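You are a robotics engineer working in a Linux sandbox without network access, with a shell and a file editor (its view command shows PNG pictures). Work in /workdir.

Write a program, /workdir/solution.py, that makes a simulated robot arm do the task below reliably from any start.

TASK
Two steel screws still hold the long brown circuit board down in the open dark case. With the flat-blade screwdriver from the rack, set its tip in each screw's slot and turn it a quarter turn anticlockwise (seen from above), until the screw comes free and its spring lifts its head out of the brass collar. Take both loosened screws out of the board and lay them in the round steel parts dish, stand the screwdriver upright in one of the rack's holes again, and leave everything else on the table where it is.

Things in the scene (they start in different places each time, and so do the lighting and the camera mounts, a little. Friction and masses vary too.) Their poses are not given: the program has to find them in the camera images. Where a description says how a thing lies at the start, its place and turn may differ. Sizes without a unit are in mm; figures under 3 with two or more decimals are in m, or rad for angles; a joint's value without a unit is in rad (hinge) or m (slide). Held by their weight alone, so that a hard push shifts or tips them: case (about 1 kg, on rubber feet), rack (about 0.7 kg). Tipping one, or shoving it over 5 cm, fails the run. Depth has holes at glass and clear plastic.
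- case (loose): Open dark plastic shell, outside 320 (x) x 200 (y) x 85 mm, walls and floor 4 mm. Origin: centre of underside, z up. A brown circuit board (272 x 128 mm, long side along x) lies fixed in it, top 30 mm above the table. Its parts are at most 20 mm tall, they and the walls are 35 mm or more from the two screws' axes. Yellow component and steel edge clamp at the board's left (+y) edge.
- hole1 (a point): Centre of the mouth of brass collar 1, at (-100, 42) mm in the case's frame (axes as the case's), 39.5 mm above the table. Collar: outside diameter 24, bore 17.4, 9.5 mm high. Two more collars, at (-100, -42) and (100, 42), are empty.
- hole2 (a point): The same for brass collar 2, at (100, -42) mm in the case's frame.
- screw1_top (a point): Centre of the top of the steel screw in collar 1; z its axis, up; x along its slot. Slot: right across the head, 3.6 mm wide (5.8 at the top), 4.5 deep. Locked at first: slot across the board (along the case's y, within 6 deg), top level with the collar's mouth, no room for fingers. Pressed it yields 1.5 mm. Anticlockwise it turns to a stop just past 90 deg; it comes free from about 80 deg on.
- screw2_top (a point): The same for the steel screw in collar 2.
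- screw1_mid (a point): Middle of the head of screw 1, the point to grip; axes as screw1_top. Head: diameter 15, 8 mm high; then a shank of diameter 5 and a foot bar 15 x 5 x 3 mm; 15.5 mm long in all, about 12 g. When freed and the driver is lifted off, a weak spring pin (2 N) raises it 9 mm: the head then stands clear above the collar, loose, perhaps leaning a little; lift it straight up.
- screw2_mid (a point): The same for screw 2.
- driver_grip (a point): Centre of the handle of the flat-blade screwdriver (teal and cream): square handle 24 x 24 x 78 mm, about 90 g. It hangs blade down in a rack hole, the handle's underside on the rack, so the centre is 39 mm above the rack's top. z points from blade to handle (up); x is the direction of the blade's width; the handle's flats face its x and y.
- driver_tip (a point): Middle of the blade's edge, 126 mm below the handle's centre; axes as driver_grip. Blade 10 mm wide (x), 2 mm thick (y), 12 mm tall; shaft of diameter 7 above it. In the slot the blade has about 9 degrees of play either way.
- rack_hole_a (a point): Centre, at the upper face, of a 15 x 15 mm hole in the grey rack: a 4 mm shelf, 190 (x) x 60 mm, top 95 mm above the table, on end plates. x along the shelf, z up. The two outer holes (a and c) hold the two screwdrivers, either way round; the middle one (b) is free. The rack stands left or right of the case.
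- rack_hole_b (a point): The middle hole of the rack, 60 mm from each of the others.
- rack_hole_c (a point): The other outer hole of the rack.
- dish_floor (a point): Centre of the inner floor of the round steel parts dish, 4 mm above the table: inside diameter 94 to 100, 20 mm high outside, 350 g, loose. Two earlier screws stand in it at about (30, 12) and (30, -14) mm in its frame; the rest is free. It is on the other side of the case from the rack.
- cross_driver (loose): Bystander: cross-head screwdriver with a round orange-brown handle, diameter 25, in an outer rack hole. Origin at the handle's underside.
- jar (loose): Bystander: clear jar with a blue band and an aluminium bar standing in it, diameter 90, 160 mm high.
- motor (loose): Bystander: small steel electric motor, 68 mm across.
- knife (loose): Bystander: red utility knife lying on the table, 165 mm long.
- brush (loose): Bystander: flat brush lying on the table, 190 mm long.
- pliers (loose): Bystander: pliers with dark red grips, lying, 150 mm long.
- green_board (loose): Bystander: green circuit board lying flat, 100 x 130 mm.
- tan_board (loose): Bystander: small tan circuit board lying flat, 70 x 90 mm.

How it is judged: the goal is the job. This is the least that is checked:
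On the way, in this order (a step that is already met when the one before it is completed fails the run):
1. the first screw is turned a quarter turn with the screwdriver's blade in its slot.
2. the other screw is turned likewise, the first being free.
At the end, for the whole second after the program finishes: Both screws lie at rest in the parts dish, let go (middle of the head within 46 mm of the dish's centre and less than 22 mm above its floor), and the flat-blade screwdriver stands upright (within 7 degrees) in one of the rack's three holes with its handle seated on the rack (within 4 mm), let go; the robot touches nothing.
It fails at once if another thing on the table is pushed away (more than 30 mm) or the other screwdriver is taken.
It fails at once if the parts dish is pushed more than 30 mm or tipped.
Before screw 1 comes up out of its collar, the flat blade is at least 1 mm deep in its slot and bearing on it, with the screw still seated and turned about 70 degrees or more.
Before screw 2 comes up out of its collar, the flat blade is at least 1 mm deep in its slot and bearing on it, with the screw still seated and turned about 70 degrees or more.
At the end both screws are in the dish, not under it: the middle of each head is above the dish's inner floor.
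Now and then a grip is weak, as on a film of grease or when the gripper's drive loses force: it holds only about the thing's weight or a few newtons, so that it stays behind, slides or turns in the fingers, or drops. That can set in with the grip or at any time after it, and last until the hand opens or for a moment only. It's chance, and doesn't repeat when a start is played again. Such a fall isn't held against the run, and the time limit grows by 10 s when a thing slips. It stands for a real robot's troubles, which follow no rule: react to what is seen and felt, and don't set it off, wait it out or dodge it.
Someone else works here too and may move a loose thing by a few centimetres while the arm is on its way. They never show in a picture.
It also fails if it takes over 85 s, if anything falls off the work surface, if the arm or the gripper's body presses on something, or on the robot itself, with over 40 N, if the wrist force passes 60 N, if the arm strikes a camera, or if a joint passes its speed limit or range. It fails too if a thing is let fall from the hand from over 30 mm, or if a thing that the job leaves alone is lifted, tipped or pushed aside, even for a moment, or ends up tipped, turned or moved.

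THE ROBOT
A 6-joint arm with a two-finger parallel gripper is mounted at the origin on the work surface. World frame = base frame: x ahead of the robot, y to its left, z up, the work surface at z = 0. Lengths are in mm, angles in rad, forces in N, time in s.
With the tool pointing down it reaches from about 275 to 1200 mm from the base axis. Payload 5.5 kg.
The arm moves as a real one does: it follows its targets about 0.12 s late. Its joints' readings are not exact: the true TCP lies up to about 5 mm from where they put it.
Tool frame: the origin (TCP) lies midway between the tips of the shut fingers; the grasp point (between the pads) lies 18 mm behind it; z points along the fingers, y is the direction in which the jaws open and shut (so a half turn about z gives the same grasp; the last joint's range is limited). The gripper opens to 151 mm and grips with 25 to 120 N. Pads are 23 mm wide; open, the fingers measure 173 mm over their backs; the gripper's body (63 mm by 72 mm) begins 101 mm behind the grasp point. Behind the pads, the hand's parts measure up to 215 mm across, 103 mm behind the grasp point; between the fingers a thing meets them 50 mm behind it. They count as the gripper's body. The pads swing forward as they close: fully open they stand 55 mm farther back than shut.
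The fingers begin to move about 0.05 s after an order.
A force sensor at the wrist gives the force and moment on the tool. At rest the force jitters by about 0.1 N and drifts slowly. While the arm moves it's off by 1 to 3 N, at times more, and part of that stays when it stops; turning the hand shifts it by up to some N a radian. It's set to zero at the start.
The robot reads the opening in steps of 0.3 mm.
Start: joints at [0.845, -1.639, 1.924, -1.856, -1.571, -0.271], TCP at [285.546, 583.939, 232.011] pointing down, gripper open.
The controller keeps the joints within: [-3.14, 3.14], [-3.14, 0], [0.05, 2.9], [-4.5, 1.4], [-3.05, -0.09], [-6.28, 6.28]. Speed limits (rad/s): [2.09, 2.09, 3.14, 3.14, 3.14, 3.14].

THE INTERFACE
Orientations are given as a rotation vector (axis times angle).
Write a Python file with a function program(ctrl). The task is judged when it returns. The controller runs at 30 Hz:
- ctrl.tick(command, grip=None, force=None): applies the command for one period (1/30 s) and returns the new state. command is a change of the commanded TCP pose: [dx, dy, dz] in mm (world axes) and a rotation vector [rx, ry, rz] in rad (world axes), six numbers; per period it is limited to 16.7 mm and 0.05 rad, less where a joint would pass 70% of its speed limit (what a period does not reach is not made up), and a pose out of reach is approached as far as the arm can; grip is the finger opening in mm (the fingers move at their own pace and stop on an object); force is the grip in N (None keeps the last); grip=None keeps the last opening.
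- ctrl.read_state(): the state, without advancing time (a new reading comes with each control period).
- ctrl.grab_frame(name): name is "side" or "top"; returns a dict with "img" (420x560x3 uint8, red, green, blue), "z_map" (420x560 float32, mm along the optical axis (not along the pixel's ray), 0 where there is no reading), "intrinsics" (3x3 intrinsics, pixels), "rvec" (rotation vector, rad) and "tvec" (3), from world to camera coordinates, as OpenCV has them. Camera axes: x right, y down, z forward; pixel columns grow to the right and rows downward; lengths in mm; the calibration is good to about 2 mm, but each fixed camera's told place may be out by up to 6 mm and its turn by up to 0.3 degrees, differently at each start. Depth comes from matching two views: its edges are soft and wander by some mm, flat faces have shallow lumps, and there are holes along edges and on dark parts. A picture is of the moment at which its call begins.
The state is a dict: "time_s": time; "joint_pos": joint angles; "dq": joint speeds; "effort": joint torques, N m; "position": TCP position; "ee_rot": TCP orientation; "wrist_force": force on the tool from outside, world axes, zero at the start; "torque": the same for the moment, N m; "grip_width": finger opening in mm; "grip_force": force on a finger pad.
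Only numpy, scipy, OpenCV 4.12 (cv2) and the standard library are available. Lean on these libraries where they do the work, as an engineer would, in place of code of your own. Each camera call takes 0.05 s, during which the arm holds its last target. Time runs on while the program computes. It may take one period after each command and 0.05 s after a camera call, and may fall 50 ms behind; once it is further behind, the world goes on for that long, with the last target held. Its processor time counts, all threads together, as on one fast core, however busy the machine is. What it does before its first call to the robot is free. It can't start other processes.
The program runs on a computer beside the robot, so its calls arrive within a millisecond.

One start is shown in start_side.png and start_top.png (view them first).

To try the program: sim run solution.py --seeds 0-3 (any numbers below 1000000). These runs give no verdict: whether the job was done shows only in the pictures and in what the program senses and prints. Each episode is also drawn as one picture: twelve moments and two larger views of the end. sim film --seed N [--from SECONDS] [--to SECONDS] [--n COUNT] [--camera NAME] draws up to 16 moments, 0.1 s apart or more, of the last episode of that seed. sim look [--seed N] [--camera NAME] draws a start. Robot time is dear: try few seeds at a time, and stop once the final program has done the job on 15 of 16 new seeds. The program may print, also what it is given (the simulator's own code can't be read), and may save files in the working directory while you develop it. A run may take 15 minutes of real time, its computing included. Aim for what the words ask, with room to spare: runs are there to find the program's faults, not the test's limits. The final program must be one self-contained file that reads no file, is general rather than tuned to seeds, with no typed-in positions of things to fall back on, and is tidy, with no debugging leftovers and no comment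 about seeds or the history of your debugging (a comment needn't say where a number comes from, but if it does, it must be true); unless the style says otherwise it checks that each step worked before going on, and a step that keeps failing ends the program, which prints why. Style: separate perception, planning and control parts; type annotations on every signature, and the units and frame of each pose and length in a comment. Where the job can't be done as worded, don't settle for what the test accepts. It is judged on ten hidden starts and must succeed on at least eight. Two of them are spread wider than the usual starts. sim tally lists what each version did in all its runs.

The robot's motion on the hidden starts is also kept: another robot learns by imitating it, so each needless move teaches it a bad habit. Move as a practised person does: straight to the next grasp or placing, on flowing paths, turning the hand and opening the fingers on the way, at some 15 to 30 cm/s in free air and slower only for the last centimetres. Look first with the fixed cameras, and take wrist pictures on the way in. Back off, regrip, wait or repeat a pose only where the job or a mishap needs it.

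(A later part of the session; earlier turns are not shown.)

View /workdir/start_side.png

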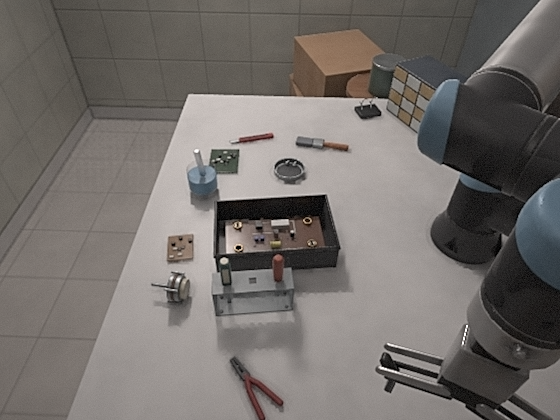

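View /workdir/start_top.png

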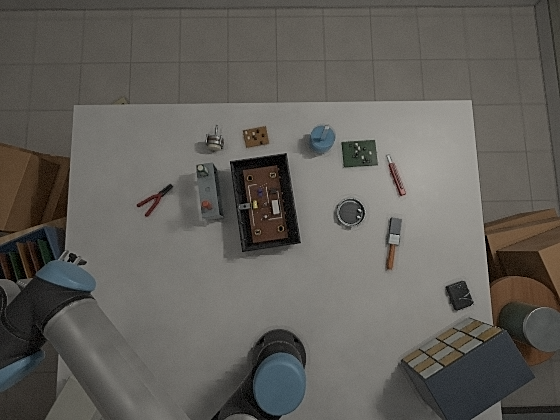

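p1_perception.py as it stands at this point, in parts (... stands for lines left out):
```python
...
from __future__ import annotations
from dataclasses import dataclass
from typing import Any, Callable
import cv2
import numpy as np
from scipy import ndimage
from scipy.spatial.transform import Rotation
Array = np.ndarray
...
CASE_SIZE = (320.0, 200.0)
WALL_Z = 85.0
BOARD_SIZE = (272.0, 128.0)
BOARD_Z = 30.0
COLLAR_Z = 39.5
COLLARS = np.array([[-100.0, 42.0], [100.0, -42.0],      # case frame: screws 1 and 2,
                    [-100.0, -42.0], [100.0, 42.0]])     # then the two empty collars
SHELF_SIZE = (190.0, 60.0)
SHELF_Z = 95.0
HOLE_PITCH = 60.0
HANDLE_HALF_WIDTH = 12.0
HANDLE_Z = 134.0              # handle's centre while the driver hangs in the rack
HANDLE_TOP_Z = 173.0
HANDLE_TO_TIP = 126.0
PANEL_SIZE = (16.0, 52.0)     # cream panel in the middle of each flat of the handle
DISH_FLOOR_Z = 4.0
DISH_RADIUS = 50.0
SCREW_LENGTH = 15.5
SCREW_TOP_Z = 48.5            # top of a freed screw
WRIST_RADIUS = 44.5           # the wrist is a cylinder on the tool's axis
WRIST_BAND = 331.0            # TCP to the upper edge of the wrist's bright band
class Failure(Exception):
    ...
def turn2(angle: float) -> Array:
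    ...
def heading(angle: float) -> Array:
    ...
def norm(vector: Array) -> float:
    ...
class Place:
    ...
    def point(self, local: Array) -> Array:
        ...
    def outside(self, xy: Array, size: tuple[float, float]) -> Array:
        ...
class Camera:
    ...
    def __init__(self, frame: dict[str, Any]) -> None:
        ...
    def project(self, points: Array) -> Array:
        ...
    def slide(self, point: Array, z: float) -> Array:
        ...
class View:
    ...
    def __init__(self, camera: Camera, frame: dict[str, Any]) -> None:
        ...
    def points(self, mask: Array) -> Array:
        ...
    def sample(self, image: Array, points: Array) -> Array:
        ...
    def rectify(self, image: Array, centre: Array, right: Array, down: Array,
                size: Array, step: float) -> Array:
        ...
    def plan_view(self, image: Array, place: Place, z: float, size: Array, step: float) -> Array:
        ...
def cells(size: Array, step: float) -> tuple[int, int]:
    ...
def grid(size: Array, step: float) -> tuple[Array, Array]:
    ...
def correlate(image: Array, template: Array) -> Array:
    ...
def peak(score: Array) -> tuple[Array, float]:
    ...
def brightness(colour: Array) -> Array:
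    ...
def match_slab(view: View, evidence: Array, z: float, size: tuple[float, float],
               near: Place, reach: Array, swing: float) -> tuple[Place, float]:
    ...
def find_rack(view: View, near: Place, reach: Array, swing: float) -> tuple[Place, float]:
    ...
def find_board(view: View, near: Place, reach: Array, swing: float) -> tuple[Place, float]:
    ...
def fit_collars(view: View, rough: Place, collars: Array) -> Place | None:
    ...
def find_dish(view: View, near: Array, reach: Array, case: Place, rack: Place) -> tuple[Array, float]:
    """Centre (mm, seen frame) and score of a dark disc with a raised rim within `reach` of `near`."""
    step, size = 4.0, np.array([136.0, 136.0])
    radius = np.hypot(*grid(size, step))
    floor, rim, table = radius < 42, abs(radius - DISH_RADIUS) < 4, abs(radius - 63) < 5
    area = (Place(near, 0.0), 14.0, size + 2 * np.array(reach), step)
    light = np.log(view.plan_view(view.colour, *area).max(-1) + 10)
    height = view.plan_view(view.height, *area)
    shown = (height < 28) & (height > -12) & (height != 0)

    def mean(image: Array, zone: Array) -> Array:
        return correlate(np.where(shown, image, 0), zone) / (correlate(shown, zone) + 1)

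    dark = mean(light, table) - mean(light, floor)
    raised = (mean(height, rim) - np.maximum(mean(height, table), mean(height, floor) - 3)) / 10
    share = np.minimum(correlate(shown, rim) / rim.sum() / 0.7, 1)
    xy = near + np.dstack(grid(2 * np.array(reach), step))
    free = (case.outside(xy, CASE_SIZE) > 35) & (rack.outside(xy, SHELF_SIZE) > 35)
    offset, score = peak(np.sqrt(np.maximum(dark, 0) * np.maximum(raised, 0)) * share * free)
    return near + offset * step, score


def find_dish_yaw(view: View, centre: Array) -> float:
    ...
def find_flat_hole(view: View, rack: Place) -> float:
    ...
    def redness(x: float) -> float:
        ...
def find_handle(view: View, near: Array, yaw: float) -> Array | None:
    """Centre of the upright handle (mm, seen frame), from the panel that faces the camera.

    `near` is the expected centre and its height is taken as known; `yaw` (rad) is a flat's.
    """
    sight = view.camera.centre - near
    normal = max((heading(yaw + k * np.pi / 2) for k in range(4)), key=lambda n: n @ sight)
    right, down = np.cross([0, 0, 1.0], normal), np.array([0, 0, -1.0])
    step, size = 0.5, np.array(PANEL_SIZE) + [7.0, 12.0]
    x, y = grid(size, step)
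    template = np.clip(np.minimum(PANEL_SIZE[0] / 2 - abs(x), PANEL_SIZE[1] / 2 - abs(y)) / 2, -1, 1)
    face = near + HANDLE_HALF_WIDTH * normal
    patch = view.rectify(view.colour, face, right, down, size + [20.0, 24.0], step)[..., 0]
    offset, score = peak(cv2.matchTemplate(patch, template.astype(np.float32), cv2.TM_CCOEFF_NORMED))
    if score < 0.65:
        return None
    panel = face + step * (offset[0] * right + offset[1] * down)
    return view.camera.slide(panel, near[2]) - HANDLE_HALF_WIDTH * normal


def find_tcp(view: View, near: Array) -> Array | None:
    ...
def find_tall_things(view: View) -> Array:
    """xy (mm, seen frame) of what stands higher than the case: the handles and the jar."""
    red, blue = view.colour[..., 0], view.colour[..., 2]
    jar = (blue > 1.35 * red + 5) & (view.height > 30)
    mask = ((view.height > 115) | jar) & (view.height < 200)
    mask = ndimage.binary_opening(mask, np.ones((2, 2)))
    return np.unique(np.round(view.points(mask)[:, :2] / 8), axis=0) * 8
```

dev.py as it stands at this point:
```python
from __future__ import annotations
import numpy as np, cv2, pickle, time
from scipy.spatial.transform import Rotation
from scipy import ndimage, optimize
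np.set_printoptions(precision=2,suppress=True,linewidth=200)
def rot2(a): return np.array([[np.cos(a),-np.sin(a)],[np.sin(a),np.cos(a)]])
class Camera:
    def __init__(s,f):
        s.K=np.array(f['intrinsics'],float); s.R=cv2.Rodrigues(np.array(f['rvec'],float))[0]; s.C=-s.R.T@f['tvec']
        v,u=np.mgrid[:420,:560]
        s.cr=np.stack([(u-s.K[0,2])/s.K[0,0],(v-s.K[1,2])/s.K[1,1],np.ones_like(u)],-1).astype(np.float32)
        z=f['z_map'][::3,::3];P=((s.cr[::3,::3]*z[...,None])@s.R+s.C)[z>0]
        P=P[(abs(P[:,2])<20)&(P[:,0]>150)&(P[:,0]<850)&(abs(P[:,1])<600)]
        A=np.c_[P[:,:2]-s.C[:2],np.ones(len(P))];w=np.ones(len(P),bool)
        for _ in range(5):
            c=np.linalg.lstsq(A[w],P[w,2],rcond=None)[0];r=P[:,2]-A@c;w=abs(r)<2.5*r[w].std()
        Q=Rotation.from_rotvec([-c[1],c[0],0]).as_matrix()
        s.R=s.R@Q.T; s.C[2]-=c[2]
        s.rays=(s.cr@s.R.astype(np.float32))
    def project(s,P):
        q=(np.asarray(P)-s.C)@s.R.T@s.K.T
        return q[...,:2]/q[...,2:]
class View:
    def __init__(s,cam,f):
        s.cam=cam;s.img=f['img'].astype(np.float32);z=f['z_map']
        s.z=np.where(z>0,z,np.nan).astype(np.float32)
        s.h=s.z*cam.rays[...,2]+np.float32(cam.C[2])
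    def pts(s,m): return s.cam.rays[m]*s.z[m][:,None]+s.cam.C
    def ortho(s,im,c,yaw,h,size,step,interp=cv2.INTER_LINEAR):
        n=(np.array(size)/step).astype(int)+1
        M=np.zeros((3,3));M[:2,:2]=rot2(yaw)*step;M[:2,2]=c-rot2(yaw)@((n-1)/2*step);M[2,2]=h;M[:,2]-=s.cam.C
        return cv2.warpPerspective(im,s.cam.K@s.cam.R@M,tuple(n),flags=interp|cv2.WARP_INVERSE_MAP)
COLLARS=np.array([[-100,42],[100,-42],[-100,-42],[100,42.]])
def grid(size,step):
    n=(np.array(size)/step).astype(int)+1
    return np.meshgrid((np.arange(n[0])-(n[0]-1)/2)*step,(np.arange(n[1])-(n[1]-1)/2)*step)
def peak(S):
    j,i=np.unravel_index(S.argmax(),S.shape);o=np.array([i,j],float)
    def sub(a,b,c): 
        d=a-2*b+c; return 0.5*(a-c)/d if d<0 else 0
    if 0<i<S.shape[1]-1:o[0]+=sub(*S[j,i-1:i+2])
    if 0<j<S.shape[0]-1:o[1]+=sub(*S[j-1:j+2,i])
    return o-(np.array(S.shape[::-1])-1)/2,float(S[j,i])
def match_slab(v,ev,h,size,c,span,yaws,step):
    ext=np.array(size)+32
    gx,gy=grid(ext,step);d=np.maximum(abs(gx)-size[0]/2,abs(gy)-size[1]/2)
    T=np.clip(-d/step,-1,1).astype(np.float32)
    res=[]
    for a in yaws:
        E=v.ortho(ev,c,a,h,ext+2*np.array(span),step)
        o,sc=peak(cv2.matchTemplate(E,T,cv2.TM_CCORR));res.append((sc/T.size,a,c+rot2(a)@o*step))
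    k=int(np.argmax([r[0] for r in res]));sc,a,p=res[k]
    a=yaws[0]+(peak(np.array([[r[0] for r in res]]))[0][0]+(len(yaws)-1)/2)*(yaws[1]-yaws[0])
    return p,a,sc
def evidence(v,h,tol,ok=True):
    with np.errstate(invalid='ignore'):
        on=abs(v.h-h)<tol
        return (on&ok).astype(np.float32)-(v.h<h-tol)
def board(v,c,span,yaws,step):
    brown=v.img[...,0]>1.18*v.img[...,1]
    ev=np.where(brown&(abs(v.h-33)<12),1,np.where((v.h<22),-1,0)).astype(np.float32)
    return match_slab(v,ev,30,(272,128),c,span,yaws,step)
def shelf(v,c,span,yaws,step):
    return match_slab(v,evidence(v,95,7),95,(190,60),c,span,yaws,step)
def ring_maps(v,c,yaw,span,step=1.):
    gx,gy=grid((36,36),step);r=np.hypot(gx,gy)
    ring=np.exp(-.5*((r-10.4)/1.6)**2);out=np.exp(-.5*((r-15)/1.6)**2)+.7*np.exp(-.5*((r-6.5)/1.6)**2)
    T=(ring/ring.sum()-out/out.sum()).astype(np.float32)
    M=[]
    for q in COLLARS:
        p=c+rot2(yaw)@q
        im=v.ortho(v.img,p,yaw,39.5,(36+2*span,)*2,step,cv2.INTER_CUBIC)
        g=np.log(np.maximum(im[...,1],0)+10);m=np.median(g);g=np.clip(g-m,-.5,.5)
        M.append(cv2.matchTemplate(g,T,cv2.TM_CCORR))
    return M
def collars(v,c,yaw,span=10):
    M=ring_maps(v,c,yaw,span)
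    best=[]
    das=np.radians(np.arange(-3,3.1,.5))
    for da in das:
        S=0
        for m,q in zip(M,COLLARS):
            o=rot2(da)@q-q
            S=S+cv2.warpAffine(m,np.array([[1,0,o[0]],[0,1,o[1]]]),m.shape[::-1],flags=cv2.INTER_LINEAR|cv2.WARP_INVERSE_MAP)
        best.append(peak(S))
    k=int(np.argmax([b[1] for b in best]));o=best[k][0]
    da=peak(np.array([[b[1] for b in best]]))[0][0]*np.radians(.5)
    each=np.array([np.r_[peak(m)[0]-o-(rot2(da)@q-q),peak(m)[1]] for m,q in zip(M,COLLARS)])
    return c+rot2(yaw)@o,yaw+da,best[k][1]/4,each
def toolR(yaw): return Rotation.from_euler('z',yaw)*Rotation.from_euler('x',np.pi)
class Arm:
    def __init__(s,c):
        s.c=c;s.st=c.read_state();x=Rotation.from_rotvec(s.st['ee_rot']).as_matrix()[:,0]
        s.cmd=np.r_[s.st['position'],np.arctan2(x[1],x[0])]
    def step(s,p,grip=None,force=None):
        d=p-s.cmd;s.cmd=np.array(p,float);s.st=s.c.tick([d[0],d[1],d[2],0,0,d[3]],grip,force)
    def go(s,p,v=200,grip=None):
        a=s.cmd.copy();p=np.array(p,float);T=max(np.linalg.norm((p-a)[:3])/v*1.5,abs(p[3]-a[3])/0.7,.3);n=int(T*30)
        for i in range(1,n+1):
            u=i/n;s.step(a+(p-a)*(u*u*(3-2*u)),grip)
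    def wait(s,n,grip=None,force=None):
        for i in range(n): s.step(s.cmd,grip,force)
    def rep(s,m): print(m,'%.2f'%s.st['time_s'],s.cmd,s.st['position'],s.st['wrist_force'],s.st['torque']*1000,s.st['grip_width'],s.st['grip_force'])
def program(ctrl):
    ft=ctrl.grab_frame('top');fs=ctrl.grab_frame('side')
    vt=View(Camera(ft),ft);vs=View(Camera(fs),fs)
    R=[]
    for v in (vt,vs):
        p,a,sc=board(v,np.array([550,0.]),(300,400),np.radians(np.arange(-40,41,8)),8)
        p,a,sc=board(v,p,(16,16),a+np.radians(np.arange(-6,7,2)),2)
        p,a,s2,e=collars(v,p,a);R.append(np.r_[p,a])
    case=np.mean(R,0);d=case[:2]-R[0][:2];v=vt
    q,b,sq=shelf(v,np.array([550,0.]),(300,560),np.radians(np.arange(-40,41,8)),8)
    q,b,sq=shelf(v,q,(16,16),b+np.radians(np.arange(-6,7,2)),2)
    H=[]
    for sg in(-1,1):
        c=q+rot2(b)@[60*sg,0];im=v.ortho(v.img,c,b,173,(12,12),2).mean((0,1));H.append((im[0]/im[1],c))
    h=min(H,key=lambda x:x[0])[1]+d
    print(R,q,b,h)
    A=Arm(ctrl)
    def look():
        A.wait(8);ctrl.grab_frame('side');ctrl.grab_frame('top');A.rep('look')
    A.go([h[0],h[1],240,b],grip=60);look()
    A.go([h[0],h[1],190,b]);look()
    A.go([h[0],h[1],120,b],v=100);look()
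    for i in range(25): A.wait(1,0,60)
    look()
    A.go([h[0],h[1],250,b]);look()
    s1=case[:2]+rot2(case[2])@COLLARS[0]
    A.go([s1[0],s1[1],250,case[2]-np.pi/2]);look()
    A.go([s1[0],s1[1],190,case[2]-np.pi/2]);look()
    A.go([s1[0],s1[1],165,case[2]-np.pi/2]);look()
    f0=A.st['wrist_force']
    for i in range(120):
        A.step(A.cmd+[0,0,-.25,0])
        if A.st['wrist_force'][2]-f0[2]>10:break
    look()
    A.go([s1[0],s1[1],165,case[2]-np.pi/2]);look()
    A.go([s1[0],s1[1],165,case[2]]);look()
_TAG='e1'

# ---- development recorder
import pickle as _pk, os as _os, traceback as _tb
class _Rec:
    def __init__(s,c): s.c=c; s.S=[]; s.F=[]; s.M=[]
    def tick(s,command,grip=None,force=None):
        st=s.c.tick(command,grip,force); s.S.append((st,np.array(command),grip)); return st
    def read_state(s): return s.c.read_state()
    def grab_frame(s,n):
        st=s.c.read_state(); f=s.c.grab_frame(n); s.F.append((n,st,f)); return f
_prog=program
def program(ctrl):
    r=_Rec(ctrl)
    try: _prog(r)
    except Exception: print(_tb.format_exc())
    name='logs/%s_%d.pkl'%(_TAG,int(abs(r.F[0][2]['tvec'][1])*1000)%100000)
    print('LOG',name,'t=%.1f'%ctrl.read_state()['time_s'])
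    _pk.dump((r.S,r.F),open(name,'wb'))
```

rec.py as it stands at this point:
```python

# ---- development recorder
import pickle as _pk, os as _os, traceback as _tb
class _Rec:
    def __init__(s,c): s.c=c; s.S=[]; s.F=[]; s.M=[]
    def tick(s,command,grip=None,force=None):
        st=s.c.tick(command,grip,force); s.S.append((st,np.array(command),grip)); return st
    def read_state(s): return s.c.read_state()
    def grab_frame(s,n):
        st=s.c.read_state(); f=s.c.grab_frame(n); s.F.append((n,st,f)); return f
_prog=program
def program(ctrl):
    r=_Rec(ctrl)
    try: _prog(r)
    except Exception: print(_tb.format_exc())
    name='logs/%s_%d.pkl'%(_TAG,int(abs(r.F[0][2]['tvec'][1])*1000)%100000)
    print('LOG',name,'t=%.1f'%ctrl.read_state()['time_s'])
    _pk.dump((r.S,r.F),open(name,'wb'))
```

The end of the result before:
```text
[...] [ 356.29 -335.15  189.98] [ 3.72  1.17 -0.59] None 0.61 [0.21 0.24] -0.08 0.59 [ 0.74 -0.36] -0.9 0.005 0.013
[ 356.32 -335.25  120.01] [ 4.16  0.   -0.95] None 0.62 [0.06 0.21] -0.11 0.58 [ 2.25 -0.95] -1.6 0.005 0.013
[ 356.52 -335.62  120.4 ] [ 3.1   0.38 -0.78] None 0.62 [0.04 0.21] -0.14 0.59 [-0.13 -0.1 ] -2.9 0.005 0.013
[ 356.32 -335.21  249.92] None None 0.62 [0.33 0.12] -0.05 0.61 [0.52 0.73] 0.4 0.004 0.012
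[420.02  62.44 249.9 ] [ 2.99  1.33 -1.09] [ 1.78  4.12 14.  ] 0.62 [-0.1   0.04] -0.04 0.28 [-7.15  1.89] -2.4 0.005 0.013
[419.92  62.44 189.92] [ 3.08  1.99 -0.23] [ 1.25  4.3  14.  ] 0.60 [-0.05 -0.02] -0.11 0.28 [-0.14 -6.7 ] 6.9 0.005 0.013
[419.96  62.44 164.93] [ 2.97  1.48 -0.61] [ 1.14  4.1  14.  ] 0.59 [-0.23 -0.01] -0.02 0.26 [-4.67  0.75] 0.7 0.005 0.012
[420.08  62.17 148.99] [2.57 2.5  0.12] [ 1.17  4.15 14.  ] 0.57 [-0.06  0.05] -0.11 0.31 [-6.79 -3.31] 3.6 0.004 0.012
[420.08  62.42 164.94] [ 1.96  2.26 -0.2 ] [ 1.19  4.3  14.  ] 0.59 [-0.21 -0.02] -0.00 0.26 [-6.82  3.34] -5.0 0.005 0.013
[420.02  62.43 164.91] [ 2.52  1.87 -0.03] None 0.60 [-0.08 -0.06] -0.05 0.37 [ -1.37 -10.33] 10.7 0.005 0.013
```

```bash
cd /workdir; python3 - <<'E'
s=open('p1_perception.py').read()
s=s.replace("""    shown = (height < 28) & (height > -12) & (height != 0)

    def mean(image: Array, zone: Array) -> Array:
        return correlate(np.where(shown, image, 0), zone) / (correlate(shown, zone) + 1)
""","""    shown = (height < 28) & (height > -12) & (height != 0)
    hidden = (height >= 28) | (height == 0)

    def mean(image: Array, zone: Array) -> Array:
        return correlate(np.where(shown, image, 0), zone) / np.maximum(correlate(shown, zone), 1)
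""").replace("""    share = np.minimum(correlate(shown, rim) / rim.sum() / 0.7, 1)
""","""    share = np.clip(1.4 - 2 * correlate(hidden, radius < 55) / np.sum(radius < 55), 0, 1)
""").replace("np.array(PANEL_SIZE) + [7.0, 12.0]","np.array(PANEL_SIZE) + [6.0, 12.0]").replace("    if score < 0.65:\n","    print('%.2f'%score,end=' ')\n    if score < 0.5:\n")
open('p1_perception.py','w').write(s)
E
OMP_NUM_THREADS=1 python3 a9.py | cut -c1-150; sed -i "/print('%.2f'%score/d" p1_perception.py
```

```text
0.78 0 [579.81  11.36] 1.95 [ 596.21 -215.79] 11.0 [487.1  196.61] 0.76 -130 -60.0 [-0.64  0.17] None 0.033 0.071
0.84 0 [580.88  16.28] 1.90 [ 595.68 -210.62] 10.0 [ 802.   -212.63] 1.18 35 -60.0 [ 0.29 -1.19] [286.59 591.6  232.38] 0.021 0.069
0.58 1 [587.07 -11.29] -9.45 [512.48 399.72] 3.1 [ 588.96 -268.21] 0.93 40 60.0 [-1.92  1.13] None 0.022 0.065
0.92 1 [585.63  -7.53] -9.42 [510.1  402.15] 3.2 [ 799.4  -282.95] 1.21 -40 60.0 [ 1.6  -0.25] [286.23 588.53 231.98] 0.014 0.070
0.75 2 [502.62  93.07] -11.44 [461.69 324.  ] -6.8 [ 540.77 -200.04] 0.82 5 -60.0 [1.5  1.53] None 0.016 0.066
0.91 2 [500.5   91.14] -10.96 [461.99 320.31] -7.0 [ 819.71 -171.13] 1.18 170 -60.0 [-2.88  0.29] [286.04 583.73 232.52] 0.015 0.069
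0.86 3 [525.02  38.57] 10.21 [ 415.52 -336.64] -0.8 [486.56 327.96] 0.74 -25 -60.0 [-2.39 -0.81] None 0.012 0.059
0.84 3 [527.73  38.55] 10.30 [ 418.87 -335.88] -2.5 [ 778.   -189.69] 1.18 165 -60.0 [-1.99 -0.65] [285.77 584.48 230.64] 0.013 0.057
0.79 4 [555.74  90.86] -9.72 [ 493.94 -279.53] -2.1 [456.78 355.44] 0.81 25 60.0 [ 0.38 -2.21] None 0.015 0.058
0.70 4 [557.76  88.61] -9.57 [ 498.01 -282.21] -3.8 [ 812.02 -189.76] 1.11 175 60.0 [-1.82  0.08] [285.08 582.83 232.28] 0.014 0.061
0.57 5 [604.03 123.92] -5.19 [507.68 320.98] 7.5 [ 625.91 -312.92] 0.84 155 -60.0 [-2.19  0.07] None 0.014 0.060
0.91 5 [603.21 125.31] -4.69 [504.34 320.93] 6.8 [ 776.08 -229.81] 1.19 170 -60.0 [-1.11 -2.22] [283.93 583.72 231.01] 0.012 0.063
0.78 6 [517.38 113.28] -6.03 [ 436.75 -191.59] 0.8 [465.58 385.21] 0.82 -165 -60.0 [2.34 0.06] None 0.018 0.061
0.82 6 [524.05 118.14] -6.07 [ 444.13 -184.62] 3.8 [ 761.8 -283.7] 1.32 -50 -60.0 [2.87 2.13] [284.81 587.6  230.78] 0.014 0.063
0.86 7 [571.83  81.44] -2.75 [474.96 286.59] 6.9 [ 517.01 -313.66] 0.59 100 60.0 [1.66 0.95] None 0.015 0.058
0.81 7 [570.41  86.89] -2.78 [475.3  291.47] 6.4 [ 749.46 -229.36] 1.44 -60 60.0 [-0.99 -0.65] [282.02 592.38 231.66] 0.014 0.061
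Place(xy=array([500.7 ,  91.23]), yaw=np.float64(-0.19143699213914583)) Place(xy=array([462.21, 320.79]), yaw=np.float64(-0.12686687874297303))
0.43 [400.74 330.44 240.01] [1.74 0.22 0.75] None 0.56 [ 0.03 -0.01] -0.03 0.72 [-0.27  0.21] -0.5 0.007 0.017
0.44 [400.65 330.37 189.97] [2.01 0.1  0.88] None 0.54 [0.04 0.1 ] -0.09 0.69 [-2.33  0.12] -0.7 0.007 0.017
0.75 [400.73 330.41 119.99] [ 2.4  -0.42  0.83] [-2.24 -3.57 14.  ] 0.52 [0.03 0.2 ] -0.03 0.61 [-2.8  -0.16] 0.6 0.006 0.017
0.35 [401.12 330.58 120.39] [ 2.06 -0.08  1.18] None 0.54 [0.1  0.14] 0.05 0.65 [-0.85  0.41] 0.5 0.006 0.017
0.36 [400.69 330.41 249.91] [2.28 0.2  0.79] None 0.55 [-0.09  0.04] -0.16 0.72 [-1.05 -0.21] -0.6 0.007 0.017
0.95 [411.06 152.92 249.92] [3.37 0.17 1.16] [ 2.34  1.63 14.  ] 0.65 [-0.1   0.06] -0.12 0.73 [-0.87 -0.28] -0.4 0.007 0.017
0.94 [410.97 152.9  189.92] [ 3.92 -0.27  1.2 ] [ 2.36  1.63 14.  ] 0.62 [-0.1   0.11] -0.12 0.72 [-0.83 -0.32] -0.4 0.006 0.017
0.94 [410.97 152.9  164.9 ] [3.56 0.18 1.55] [ 2.35  1.81 14.  ] 0.60 [-0.16  0.27] -0.17 0.73 [-0.8   0.08] 0.1 0.006 0.016
0.96 [411.67 152.83 145.06] [3.59 0.21 1.58] [ 2.39  1.42 14.  ] 0.58 [-0.31 -0.06] 0.02 0.74 [-1.66  0.46] -0.0 0.006 0.016
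0.94 [411.09 152.92 164.91] [ 4.   -0.08  1.37] [ 2.44  1.78 14.  ] 0.60 [-0.17 -0.  ] 0.01 0.73 [-1.95  0.24] 0.9 0.007 0.016
0.36 [411.02 152.94 164.92] [3.62 0.11 1.67] None 0.59 [-0.24  0.16] -0.15 0.73 [-2.5   0.24] 0.1 0.006 0.016
Place(xy=array([527.88,  38.43]), yaw=np.float64(0.18119756648050242)) Place(xy=array([ 418.83, -336.08]), yaw=np.float64(-0.039412876411030674))
0.27 [ 356.31 -335.26  240.  ] None None 0.62 [0.29 0.16] -0.09 0.57 [0.33 0.38] 0.8 0.005 0.016
0.13 [ 356.29 -335.15  189.98] [ 3.72  1.17 -0.59] None 0.61 [0.21 0.24] -0.08 0.59 [ 0.74 -0.36] -0.9 0.006 0.017
0.34 [ 356.32 -335.25  120.01] [ 4.16  0.   -0.95] None 0.62 [0.06 0.21] -0.11 0.58 [ 2.25 -0.95] -1.6 0.006 0.017
0.24 [ 356.52 -335.62  120.4 ] [ 3.1   0.38 -0.78] None 0.62 [0.04 0.21] -0.14 0.59 [-0.13 -0.1 ] -2.9 0.006 0.017
0.05 [ 356.32 -335.21  249.92] None None 0.62 [0.33 0.12] -0.05 0.61 [0.52 0.73] 0.4 0.005 0.017
0.89 [420.02  62.44 249.9 ] [ 2.99  1.33 -1.09] [ 1.71  4.14 14.  ] 0.62 [-0.1   0.04] -0.04 0.28 [-7.15  1.89] -2.4 0.007 0.017
0.96 [419.92  62.44 189.92] [ 3.08  1.99 -0.23] [ 1.24  4.3  14.  ] 0.60 [-0.05 -0.02] -0.11 0.28 [-0.14 -6.7 ] 6.9 0.007 0.017
0.96 [419.96  62.44 164.93] [ 2.97  1.48 -0.61] [ 1.14  4.1  14.  ] 0.59 [-0.23 -0.01] -0.02 0.26 [-4.67  0.75] 0.7 0.007 0.017
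0.96 [420.08  62.17 148.99] [2.57 2.5  0.12] [ 1.17  4.16 14.  ] 0.57 [-0.06  0.05] -0.11 0.31 [-6.79 -3.31] 3.6 0.007 0.017
0.96 [420.08  62.42 164.94] [ 1.96  2.26 -0.2 ] [ 1.19  4.31 14.  ] 0.59 [-0.21 -0.02] -0.00 0.26 [-6.82  3.34] -5.0 0.006 0.017
0.51 [420.02  62.43 164.91] [ 2.52  1.87 -0.03] [-4.97 10.54 14.  ] 0.60 [-0.08 -0.06] -0.05 0.37 [ -1.37 -10.33] 10.7 0.006 0.017
```

```bash
cd /workdir; python3 - <<'E'
s=open('p1_perception.py').read()
s=s.replace("""    light = np.log(view.plan_view(view.colour, *area).max(-1) + 10)
    height = view.plan_view(view.height, *area)
    shown = (height < 28) & (height > -12) & (height != 0)
    hidden = (height >= 28) | (height == 0)
""","""    colour, height = view.plan_view(view.colour, *area), view.plan_view(view.height, *area)
    light = np.log(colour.max(-1) + 10)
    hidden = (np.abs(height - 8) > 20) | (light < np.log(10.5)) | is_blue(colour)
    shown = ~hidden & np.isfinite(height)
""").replace("""    share = np.clip(1.4 - 2 * correlate(hidden, radius < 55) / np.sum(radius < 55), 0, 1)
""","""    unknown = correlate(0.75 * hidden + 0.25 * ~shown, radius < 55) / np.sum(radius < 55)
    share = np.clip(1.4 - 2 * unknown, 0, 1)
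""").replace("np.sqrt(np.maximum(dark, 0) * np.maximum(raised, 0))","np.sqrt(np.clip(dark, 0, 1.5) * np.clip(raised, 0, 1.2))").replace('''def match_slab(''','''def is_blue(colour: Array) -> Array:
    return colour[..., 2] > 1.35 * colour[..., 0] + 8


def match_slab(''').replace('''    red, blue = view.colour[..., 0], view.colour[..., 2]
    jar = (blue > 1.35 * red + 5) & (view.height > 30)
''','''    jar = is_blue(view.colour) & (view.height > 30)
''').replace("    if score < 0.5:\n","    if score < 0.62:\n")
open('p1_perception.py','w').write(s)
E
OMP_NUM_THREADS=1 python3 a9.py | head -16| cut -c1-100
cat > p2_rest.py <<'E'
class Scene:
    """Where the things are (seen frame), kept up to date from the two fixed cameras."""

    REACH = np.array([64.0, 64.0])     # mm; how far a thing is sought from its last place
    SWING = 0.3                        # rad; likewise for its turn

    def __init__(self, top_frame: dict[str, Any], side_frame: dict[str, Any]) -> None:
        self.cameras = {"top": Camera(top_frame), "side": Camera(side_frame)}
        top, side = self.view("top", top_frame), self.view("side", side_frame)
        bench, reach = Place(np.array([550.0, 0.0]), 0.0), np.array([320.0, 576.0])
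        from_top = fit_collars(top, find_board(top, bench, reach, 0.8)[0], COLLARS)
        if from_top is None:
            raise Failure("the case is not in the top picture")
        case = fit_collars(side, find_board(side, from_top, np.array([24.0, 24.0]), 0.1)[0], COLLARS)
        if case is None:
            raise Failure("the collars are not in the side picture")
        top.camera.centre[:2] += case.xy - from_top.xy
        self.case = case
        self.flat = [True] * len(COLLARS)          # False while a screw stands out of that collar

        self.rack, rack_score = find_rack(top, bench, reach, 0.8)
        dish_xy, dish_score = find_dish(top, bench.xy, reach, case, self.rack)
        if rack_score < 0.4 or dish_score < 0.3:
            raise Failure("the rack or the dish is not in the top picture")
        self.dish = Place(dish_xy, find_dish_yaw(top, dish_xy))
        self.hole_x = find_flat_hole(top, self.rack)
        self.centre_rack_on_handle(side)
        tall = find_tall_things(top)
        self.tall = tall[(self.rack.outside(tall, SHELF_SIZE) > 15) & (tall[:, 0] > 300)]
        self.offset = np.zeros(3)                  # seen minus robot frame, mm

    def view(self, name: str, frame: dict[str, Any]) -> View:
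        return View(self.cameras[name], frame)

    def is_side(self, view: View) -> bool:
        return view.camera is self.cameras["side"]

    @property
    def hole(self) -> Array:
        """xy (mm, seen frame) of the flat screwdriver's hole."""
        return self.rack.point([self.hole_x, 0.0])

    def screw(self, index: int) -> Array:
        """xy (mm, seen frame) of a screw's axis."""
        return self.case.point(COLLARS[index])

    def centre_rack_on_handle(self, side: View) -> None:
        handle = find_handle(side, np.r_[self.hole, HANDLE_Z], self.rack.yaw)
        if handle is not None and norm(handle[:2] - self.hole) < 7:
            self.rack = Place(self.rack.xy + handle[:2] - self.hole, self.rack.yaw)

    def update_rack(self, view: View) -> None:
        rack, score = find_rack(view, self.rack, self.REACH, self.SWING)
        LOG('rack', self.is_side(view), score, rack.point([self.hole_x, 0.0]) - self.hole)
        if score > 0.5 and norm(rack.point([self.hole_x, 0.0]) - self.hole) > 9:
            self.rack = rack
            LOG('RACK MOVED')

    def update_case(self, view: View) -> None:
        rough, score = find_board(view, self.case, self.REACH, self.SWING)
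        case = fit_collars(view, rough, COLLARS[self.flat]) if score > 0.35 else None
        LOG('case', score, None if case is None else (case.point(COLLARS[:2]) - self.case.point(COLLARS[:2])).ravel())
        if case is not None and np.abs(case.point(COLLARS) - self.case.point(COLLARS)).max() > 4:
            self.case = case
            LOG('CASE MOVED')

    def update_dish(self, view: View) -> None:
        xy, score = find_dish(view, self.dish.xy, self.REACH, self.case, self.rack)
        LOG('dish', self.is_side(view), score, xy - self.dish.xy)
        if score > 0.45 and norm(xy - self.dish.xy) > 10:
            self.dish = Place(xy, self.dish.yaw)
            LOG('DISH MOVED')

    def update_offset(self, side: View, tcp: Array) -> None:
        """Measure seen minus robot frame from a side view taken with the TCP at `tcp` (robot frame)."""
        seen = find_tcp(side, tcp + self.offset)
        LOG('offset', None if seen is None else seen - tcp)
        if seen is not None and norm(seen - tcp) < 20:
            self.offset = seen - tcp


# ======================================================================================
# Planning
# ======================================================================================
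# A pose of the hand is an array (x, y, z, yaw, pitch): the TCP in mm in the robot frame, the
# heading of the tool's x axis, and the turn about the jaw axis away from pointing down, in rad.

def make_pose(position: Array, yaw: float, pitch: float = 0.0) -> Array:
    return np.r_[position, yaw, pitch]


def at_height(pose: Array, z: float) -> Array:
    return np.r_[pose[:2], z, pose[3:]]


def raised(pose: Array, rise: float) -> Array:
    return at_height(pose, pose[2] + rise)


def orientation(pose: Array) -> Rotation:
    """Tool frame to robot frame."""
    return Rotation.from_euler("ZYX", [pose[3], pose[4], np.pi])


def nearest_yaw(yaw: float, current: float, period: float = np.pi) -> float:
    """The equivalent of `yaw`, repeating every `period`, that is nearest to `current` (all rad)."""
    return yaw + period * round((current - yaw) / period)


def passes_near(start: Array, end: Array, points: Array, distance: float) -> bool:
    """Whether the level line from `start` to `end` comes within `distance` of `points` (mm)."""
    line = end[:2] - start[:2]
    along = np.clip((points - start[:2]) @ line / max(line @ line, 1e-9), 0, 1)
    return bool(np.any(np.linalg.norm(start[:2] + along[:, None] * line - points, axis=1) < distance))


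# ======================================================================================
# Control
# ======================================================================================

PERIOD = 1 / 30        # s
RAMP = 0.3             # s; to speed up or slow down, and for one stroke to blend into the next
TRAVEL_SPEED = 270.0   # mm/s
TURN_SPEED = 1.15      # rad/s
SENSOR_TO_TCP = 300.0  # mm along the tool's axis


@dataclass
class Stroke:
    """A straight change of pose (mm, rad) at constant speed with smooth ends; times in s."""
    change: Array
    start: float
    duration: float

    def done(self, time: float) -> Array:
        """The part of the change made by `time`."""
        def ramp(t: float) -> float:
            u = min(max(t / RAMP, 0.0), 1.0)
            return RAMP * (u ** 3 - u ** 4 / 2) + max(t - RAMP, 0.0)

        elapsed = time - self.start
        return self.change * (ramp(elapsed) - ramp(elapsed - self.duration)) / self.duration


class Arm:
    """Plays overlapping strokes, so that paths flow and can be corrected on the way."""

    def __init__(self, ctrl: Any) -> None:
        self.ctrl = ctrl
        self.state = ctrl.read_state()
        yaw, pitch, _ = Rotation.from_rotvec(self.state["ee_rot"]).as_euler("ZYX")
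        self.command = make_pose(self.state["position"], yaw, pitch)
        self.origin = self.command.copy()          # the pose the strokes add to
        self.strokes: list[Stroke] = []
        self.clock = 0.0                           # s; time along the strokes
        self.opening: float | None = None          # mm
        self.grip_force: float | None = None       # N
        self.wrenches: list[Array] = []            # latest force (N) and moment (N m) readings
        self.zero = np.zeros(6)

    @property
    def position(self) -> Array:
        """Measured TCP (mm, robot frame)."""
        return np.array(self.state["position"])

    @property
    def width(self) -> float:
        return float(self.state["grip_width"])

    @property
    def goal(self) -> Array:
        """The pose at which the strokes end."""
        return self.origin + sum(stroke.change for stroke in self.strokes)

    @property
    def time_left(self) -> float:
        return max([s.start + s.duration + RAMP - self.clock for s in self.strokes] + [0.0])

    @property
    def wrench(self) -> Array:
        """Force (N) and moment (N m) on the tool since the last tare, world axes."""
        return self.wrenches[-1] - self.zero

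    def tare(self) -> None:
        self.zero = np.mean(self.wrenches, 0)

    def side_force(self, beyond_tcp: float) -> Array:
        """Level force (N) at a point `beyond_tcp` mm below the TCP, from the far steadier moment."""
        return np.array([-self.wrench[4], self.wrench[3]]) * 1000 / (SENSOR_TO_TCP + beyond_tcp)

    def grip(self, opening: float, force: float | None = None) -> None:
        self.opening, self.grip_force = opening, force

    def move(self, pose: Array, speed: float = TRAVEL_SPEED) -> None:
        """Queue a stroke to `pose` at `speed` (mm/s); it starts as the one before slows down."""
        change = pose - self.goal
        duration = max(norm(change[:3]) / speed, norm(change[3:]) / TURN_SPEED)
        if duration > 1e-3:
            self.strokes.append(Stroke(change, self.clock + max(self.time_left - RAMP, 0.0), duration))

    def shift(self, change: Array) -> None:
        """Add a change of pose to the whole remaining path, starting now."""
        duration = max(norm(change[:3]) / 120, norm(change[3:]) / 0.3)
        if duration > 1e-3:
            self.strokes.append(Stroke(change, self.clock, duration))

    def halt(self) -> None:
        """Drop the remaining strokes."""
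        self.origin, self.strokes = self.command.copy(), []

    def step(self, lead: float = 0.0) -> None:
        """Run one control period; `lead` (s) commands the path that far ahead."""
        self.clock += PERIOD
        change = self.origin + sum(s.done(self.clock + lead) for s in self.strokes) - self.command
        change /= max(1.0, norm(change[:3]) / 14.0, norm(change[3:]) / 0.048)
        turn = orientation(self.command + change) * orientation(self.command).inv()
        self.command = self.command + change
        self.state = self.ctrl.tick(np.r_[change[:3], turn.as_rotvec()], self.opening, self.grip_force)
        self.wrenches = self.wrenches[-3:] + [np.r_[self.state["wrist_force"], self.state["torque"]]]
        if self.strokes and self.time_left == 0:
            self.origin, self.strokes = self.goal, []

    def servo(self, velocity: Array) -> None:
        """Run one control period with `velocity` (mm/s, rad/s) added to the path."""
        self.origin = self.origin + velocity * PERIOD
        self.step()

    def run(self, left: float = 0.0, until: Callable[[], bool] | None = None) -> bool:
        """Play the strokes until `left` s remain; halt and return True if `until` holds first."""
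        while self.time_left > left:
            self.step()
            if until is not None and until():
                self.halt()
                return True
        return False

    def wait(self, duration: float) -> None:
        for _ in range(round(duration / PERIOD)):
            self.step()

    def picture(self, name: str) -> dict[str, Any]:
        """A frame that matches the current state, taken with little break in the motion."""
        self.step(lead=0.015)
        frame = self.ctrl.grab_frame(name)
        self.clock += 0.03
        return frame


# ======================================================================================
# The job
# ======================================================================================

GRASP_Z = HANDLE_Z - 16.0              # TCP for the grip on the handle
TIP_REACH = GRASP_Z - (HANDLE_Z - HANDLE_TO_TIP)    # TCP to the blade's edge
TALL_Z = 185.0
SCREW_GRASP_Z = 42.0                   # TCP for the grip on a freed screw's head


class Job:
    def __init__(self, ctrl: Any) -> None:
        self.scene = Scene(ctrl.grab_frame("top"), side := ctrl.grab_frame("side"))
        self.arm = Arm(ctrl)
        self.scene.update_offset(self.scene.view("side", side), self.arm.position)
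        self.screw_offsets = {}

    def look(self, name: str) -> View:
        return self.scene.view(name, self.arm.picture(name))

    def travel(self, target: Callable[[], Array], watch: Callable[[View], None],
               cameras: tuple[str, ...], height: float) -> None:
        arm = self.arm
        arm.move(at_height(arm.goal, max(height, arm.goal[2])) if arm.goal[2] < height - 30 else arm.goal, 220)
        goal = target()
        arm.move(at_height(goal, max(height, goal[2])))
        arm.move(goal, 200)
        for i, left in enumerate((1.3, 0.95, 0.6, 0.35)):
            if arm.time_left > left - 0.1:
                arm.run(left)
                watch(self.look(cameras[i % len(cameras)]))
                arm.shift(target() - arm.goal)
        arm.run(RAMP)

    def height(self, end: Array, below_tcp: float, radius: float) -> float:
        scene, start = self.scene, self.arm.goal
        if passes_near(start, end, scene.tall, radius + 25) or passes_near(
                start, end, scene.rack.point([[-scene.hole_x, 0.0]]), radius + 25):
            return TALL_Z + 25 + below_tcp
        return SHELF_Z + 35 + below_tcp

    def fetch_driver(self) -> None:
        arm, scene = self.arm, self.scene

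        def grasp() -> Array:
            return make_pose(np.r_[scene.hole, GRASP_Z] - scene.offset, nearest_yaw(scene.rack.yaw, arm.goal[3]))

        arm.grip(52)
        self.travel(lambda: at_height(grasp(), 215), scene.update_rack, ("top", "side"), 215)
        arm.move(at_height(grasp(), 165), 130)
        arm.run(RAMP - 0.05)
        view = self.look("side")
        scene.update_offset(view, arm.position)
        arm.shift(at_height(grasp(), 165) - arm.goal)
        arm.move(grasp(), 110)
        arm.tare()
        arm.run(0.15)
        arm.grip(36)
        arm.run()
        scene.update_offset(self.look("side"), arm.position)
        for opening in np.arange(34, 18, -2.5):
            arm.grip(opening, 70)
            arm.step()
        arm.grip(0, 70)
        arm.wait(0.15)
        LOG('gripped', arm.width, arm.wrench, arm.goal, grasp())
        self.grasp_pose = arm.goal
        self.grasp_hole = scene.hole
        self.tip_z = arm.goal[2] - (HANDLE_Z - HANDLE_TO_TIP)
        self.tip_offset = scene.offset[:2].copy()

    def loosen(self, index: int) -> None:
        arm, scene = self.arm, self.scene

        def over(z: float) -> Array:
            return make_pose(np.r_[scene.screw(index) - self.tip_offset, z + self.tip_z], scene.case.yaw - np.pi / 2)

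        height = self.height(over(0), self.tip_z, 15) if index == 0 else 72 + self.tip_z
        self.travel(lambda: over(68), scene.update_case, ("side",), height)
        arm.move(over(47), 60)
        arm.run(0.2)
        view = self.look("side")
        p = arm.position
        handle = find_handle(view, np.r_[p[:2] + self.tip_offset, p[2] - self.tip_z + HANDLE_TO_TIP], arm.goal[3])
        scene.update_offset(view, p)
        LOG('handle', None if handle is None else handle[:2] - p[:2])
        if handle is not None:
            self.tip_offset = handle[:2] - p[:2]
        arm.shift(over(47) - arm.goal)
        arm.move(over(41.5), 16)
        arm.run(RAMP - 0.1)
        arm.tare()
        # seat
        for i in range(90):
            f = arm.wrench[2]
            side = arm.side_force(self.tip_z)
            tip = arm.position[2] - self.tip_z
            arm.servo(np.r_[np.clip(side * 1.5, -6, 6), -np.clip((6 - f) * 1.8, -5, 10) if not arm.strokes else 0, 0, 0])
            LOG('seat', tip, arm.position[:2] - over(0)[:2], arm.wrench[:3], side)
            if f > 5:
                break
        y0 = arm.goal[3]
        p0 = arm.position
        w = 0
        while arm.goal[3] - y0 < np.radians(114):
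            f = arm.wrench[2]
            side = arm.side_force(self.tip_z)
            w = min(w + 0.2, np.interp(arm.goal[3] - y0, np.radians([80, 95]), [1.1, 0.35]))
            arm.servo(np.r_[np.clip(side * 1.5, -6, 6), -np.clip((6 - f) * 0.6, -5, 10), w, 0])
            LOG('turn', np.degrees(arm.goal[3] - y0), np.degrees(Rotation.from_rotvec(arm.state["ee_rot"]).as_euler("ZYX")[0] - y0), arm.position[2] - self.tip_z, arm.position[:2] - p0[:2], f, side, arm.wrench[5] * 1000)
            if arm.wrench[5] < -0.3:
                break
        arm.move(arm.goal - [0, 0, 0, 0.08, 0])
        arm.move(raised(arm.goal, 14), 30)
        while arm.time_left > RAMP:
            arm.step()
            LOG('lift', arm.position[2] - self.tip_z, arm.wrench[2], arm.side_force(self.tip_z), arm.wrench[5] * 1000)
        scene.flat[index] = False

    def return_driver(self) -> None:
        arm, scene = self.arm, self.scene

        def over(z: float) -> Array:
            return make_pose(np.r_[self.grasp_pose[:2] + scene.hole - self.grasp_hole, z + self.tip_z], self.grasp_pose[3])

        self.travel(lambda: over(115), scene.update_rack, ("top", "side"), self.height(over(0), self.tip_z, 15))
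        arm.move(over(84), 50)
        arm.move(over(16), 150)
        arm.move(over(8.5), 25)
        arm.tare()
        LOG('insert', arm.run(until=lambda: arm.wrench[2] > 6), arm.wrench, arm.position[2] - self.tip_z)
        arm.wait(0.1)
        arm.grip(46)
        arm.wait(0.2)
        arm.move(at_height(arm.goal, 205), 220)
        arm.run(RAMP)

    def take_screw(self, index: int) -> None:
        arm, scene = self.arm, self.scene

        def over(z: float) -> Array:
            return make_pose(np.r_[scene.screw(index), z] - scene.offset, nearest_yaw(scene.case.yaw - np.pi / 2, arm.goal[3] - 0.5))

        arm.grip(34)
        self.travel(lambda: over(85), scene.update_case, ("side",), self.height(over(0), 0, 50))
        arm.move(over(58), 90)
        arm.run(0.25)
        scene.update_offset(self.look("side"), arm.position)
        arm.shift(over(58) - arm.goal)
        arm.move(over(SCREW_GRASP_Z), 50)
        arm.run()
        arm.tare()
        arm.wait(0.1)
        scene.update_offset(self.look("side"), arm.position)
        LOG('at', arm.position + scene.offset)
        for opening in np.arange(31, 10, -2.5):
            arm.grip(opening, 30)
            arm.step()
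        arm.grip(0, 30)
        arm.wait(0.15)
        LOG('screw', arm.width, arm.wrench)
        arm.move(raised(arm.goal, 14), 50)
        arm.run(RAMP)
        scene.flat[index] = True

    def lay_screw(self, index: int) -> None:
        arm, scene = self.arm, self.scene

        def over(z: float) -> Array:
            xy = scene.dish.point([-10, 0]) + heading(arm.goal[3])[:2] * (26 * index - 13)
            return make_pose(np.r_[xy, z] - scene.offset, arm.goal[3])

        self.travel(lambda: over(50), scene.update_dish, ("top", "side"), self.height(over(0), 10, 50))
        arm.move(over(22), 90)
        arm.move(over(8), 15)
        arm.run(RAMP + 0.6)
        arm.tare()
        r = arm.run(until=lambda: arm.wrench[2] > 2.5)
        arm.wait(0.15)
        scene.update_offset(self.look("side"), arm.position)
        LOG('laid', r, arm.position + scene.offset, arm.wrench, arm.width)
        arm.grip(26)
        arm.wait(0.2)
        arm.move(raised(arm.goal, 40), 150)
        arm.run(RAMP)

    def run(self) -> None:
        self.fetch_driver()
        self.loosen(0)
        self.loosen(1)
        self.return_driver()
        for index in (0, 1):
            self.take_screw(index)
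            self.lay_screw(index)
        self.arm.move(raised(self.arm.goal, 60))
        self.arm.run()


def program(ctrl: Any) -> None:
    try:
        Job(ctrl).run()
    except Failure as failure:
        print(f"Stopped: {failure}")
E
cat > rec.py <<'E'

# ---- development recorder
import pickle as _pk, os as _os, traceback as _tb
np.set_printoptions(precision=2,suppress=True,linewidth=200)
_L=[];_R=[None]
def LOG(*a): _L.append((_R[0].S[-1][0]['time_s'] if _R[0].S else 0,a))
class _Rec:
    def __init__(s,c): s.c=c; s.S=[]; s.F=[]
    def tick(s,command,grip=None,force=None):
        grip,force=_FAULT(s,grip,force)
        st=s.c.tick(command,grip,force); s.S.append((st,np.array(command),grip)); return st
    def read_state(s): return s.c.read_state()
    def grab_frame(s,n):
        st=s.c.read_state(); f=s.c.grab_frame(n); s.F.append((n,st,f)); return f
def _FAULT(s,g,f): return g,f
_prog=program
def program(ctrl):
    r=_Rec(ctrl);_R[0]=r
    try: _prog(r)
    except Exception: print(_tb.format_exc())
    name='logs/%s_%d'%(_TAG,int(abs(r.F[0][2]['tvec'][1])*1000)%100000)
    print('LOG',name,'t=%.1f'%ctrl.read_state()['time_s'])
    r.grab_frame('top');r.grab_frame('side')
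    _pk.dump((r.S,r.F),open(name+'.pkl','wb'))
    fm=lambda x:'%.2f'%x if isinstance(x,(float,np.floating)) else str(x)
    T=['%.2f '%t+' '.join(map(fm,a)) for t,a in _L]
    open(name+'.txt','w').write('\n'.join(T)+'\n')
    for l in T:
        if l.split()[1].isupper(): print(l)
E
cat > mk.sh <<'E'
(cat p1_perception.py p2_rest.py; echo "_TAG='$1'"; cat rec.py; cat ${2:-/dev/null}) > dev.py
E
sh mk.sh a; sim run dev.py --seeds 0-1; cat logs/a_48351.txt
```

```text
0 [579.81  11.36] 1.95 [ 596.21 -215.79] 11.0 [487.1  196.61] 0.76 -130 -60.0 [-0.64  0.17] None 0.0
0 [580.88  16.28] 1.90 [ 595.68 -210.62] 10.0 [488.16 201.69] 0.89 -125 -60.0 [ 0.29 -1.19] [286.59 
1 [587.07 -11.29] -9.45 [512.48 399.72] 3.1 [ 588.96 -268.21] 0.93 40 60.0 None None 0.023 0.060
1 [585.63  -7.53] -9.42 [510.1  402.15] 3.2 [ 588.65 -264.7 ] 0.87 5 60.0 [ 1.6  -0.25] [286.23 588.
2 [502.62  93.07] -11.44 [461.69 324.  ] -6.8 [ 540.77 -200.04] 0.82 5 -60.0 [1.5  1.53] None 0.016 
2 [500.5   91.14] -10.96 [461.99 320.31] -7.0 [ 541.97 -203.51] 0.89 10 -60.0 [-2.88  0.29] [286.04 
3 [525.02  38.57] 10.21 [ 415.52 -336.64] -0.8 [486.56 327.96] 0.74 -25 -60.0 [-2.39 -0.81] None 0.0
3 [527.73  38.55] 10.30 [ 418.87 -335.88] -2.5 [491.61 324.11] 0.82 -20 -60.0 [-1.99 -0.65] [285.77 
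4 [555.74  90.86] -9.72 [ 493.94 -279.53] -2.1 [456.78 355.44] 0.81 25 60.0 [ 0.38 -2.21] None 0.015
4 [557.76  88.61] -9.57 [ 498.01 -282.21] -3.8 [457.94 351.28] 0.75 25 60.0 [-1.82  0.08] [285.08 58
5 [604.03 123.92] -5.19 [507.68 320.98] 7.5 [ 625.91 -312.92] 0.84 155 -60.0 None None 0.012 0.046
5 [603.21 125.31] -4.69 [504.34 320.93] 6.8 [ 634.75 -315.3 ] 0.97 -165 -60.0 [-1.11 -2.22] [283.93 
6 [517.38 113.28] -6.03 [ 436.75 -191.59] 0.8 [465.58 385.21] 0.82 -165 -60.0 [2.34 0.06] None 0.012
6 [524.05 118.14] -6.07 [ 444.13 -184.62] 3.8 [474.21 387.4 ] 0.79 -170 -60.0 [2.87 2.13] [284.81 58
7 [571.83  81.44] -2.75 [474.96 286.59] 6.9 [ 517.01 -313.66] 0.59 100 60.0 [1.66 0.95] None 0.016 0
7 [570.41  86.89] -2.78 [475.3  291.47] 6.4 [ 517.04 -311.25] 0.89 100 60.0 [-0.99 -0.65] [282.02 59
seed 0: stopped at 38.48 s: the program stopped with an error, or used up its computing time (38.48 s, 0.11 s of it while the program computed)
  peaks (forces smoothed over 0.04 s; joint_speed as a share of its limit): {'wrist_N': 25.95, 'joint_speed': 0.36}
  printed:
    Traceback (most recent call last):
      File "/workdir/dev.py", line 823, in program
        _pk.dump((r.S,r.F),open(name+'.pkl','wb'))
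        ~~~~~~~~^^^^^^^^^^^^^^^^^^^^^^^^^^^^^^^^^^
    OSError: [Errno 27] File too large
    LOG logs/a_48351 t=38.4
seed 1: stopped at 41.38 s: the program stopped with an error, or used up its computing time (41.38 s, 0.05 s of it while the program computed)
  peaks (forces smoothed over 0.04 s; joint_speed as a share of its limit): {'wrist_N': 19.17, 'joint_speed': 0.55}
  printed:
    Traceback (most recent call last):
      File "/workdir/dev.py", line 823, in program
        _pk.dump((r.S,r.F),open(name+'.pkl','wb'))
        ~~~~~~~~^^^^^^^^^^^^^^^^^^^^^^^^^^^^^^^^^^
    OSError: [Errno 27] File too large
    LOG logs/a_50281 t=41.3
seed 0 drawn, picture: /workdir/pics/film_12_0.png
seed 1 drawn, picture: /workdir/pics/film_12_1.png
2 run
cat: logs/a_48351.txt: No such file or directory
```

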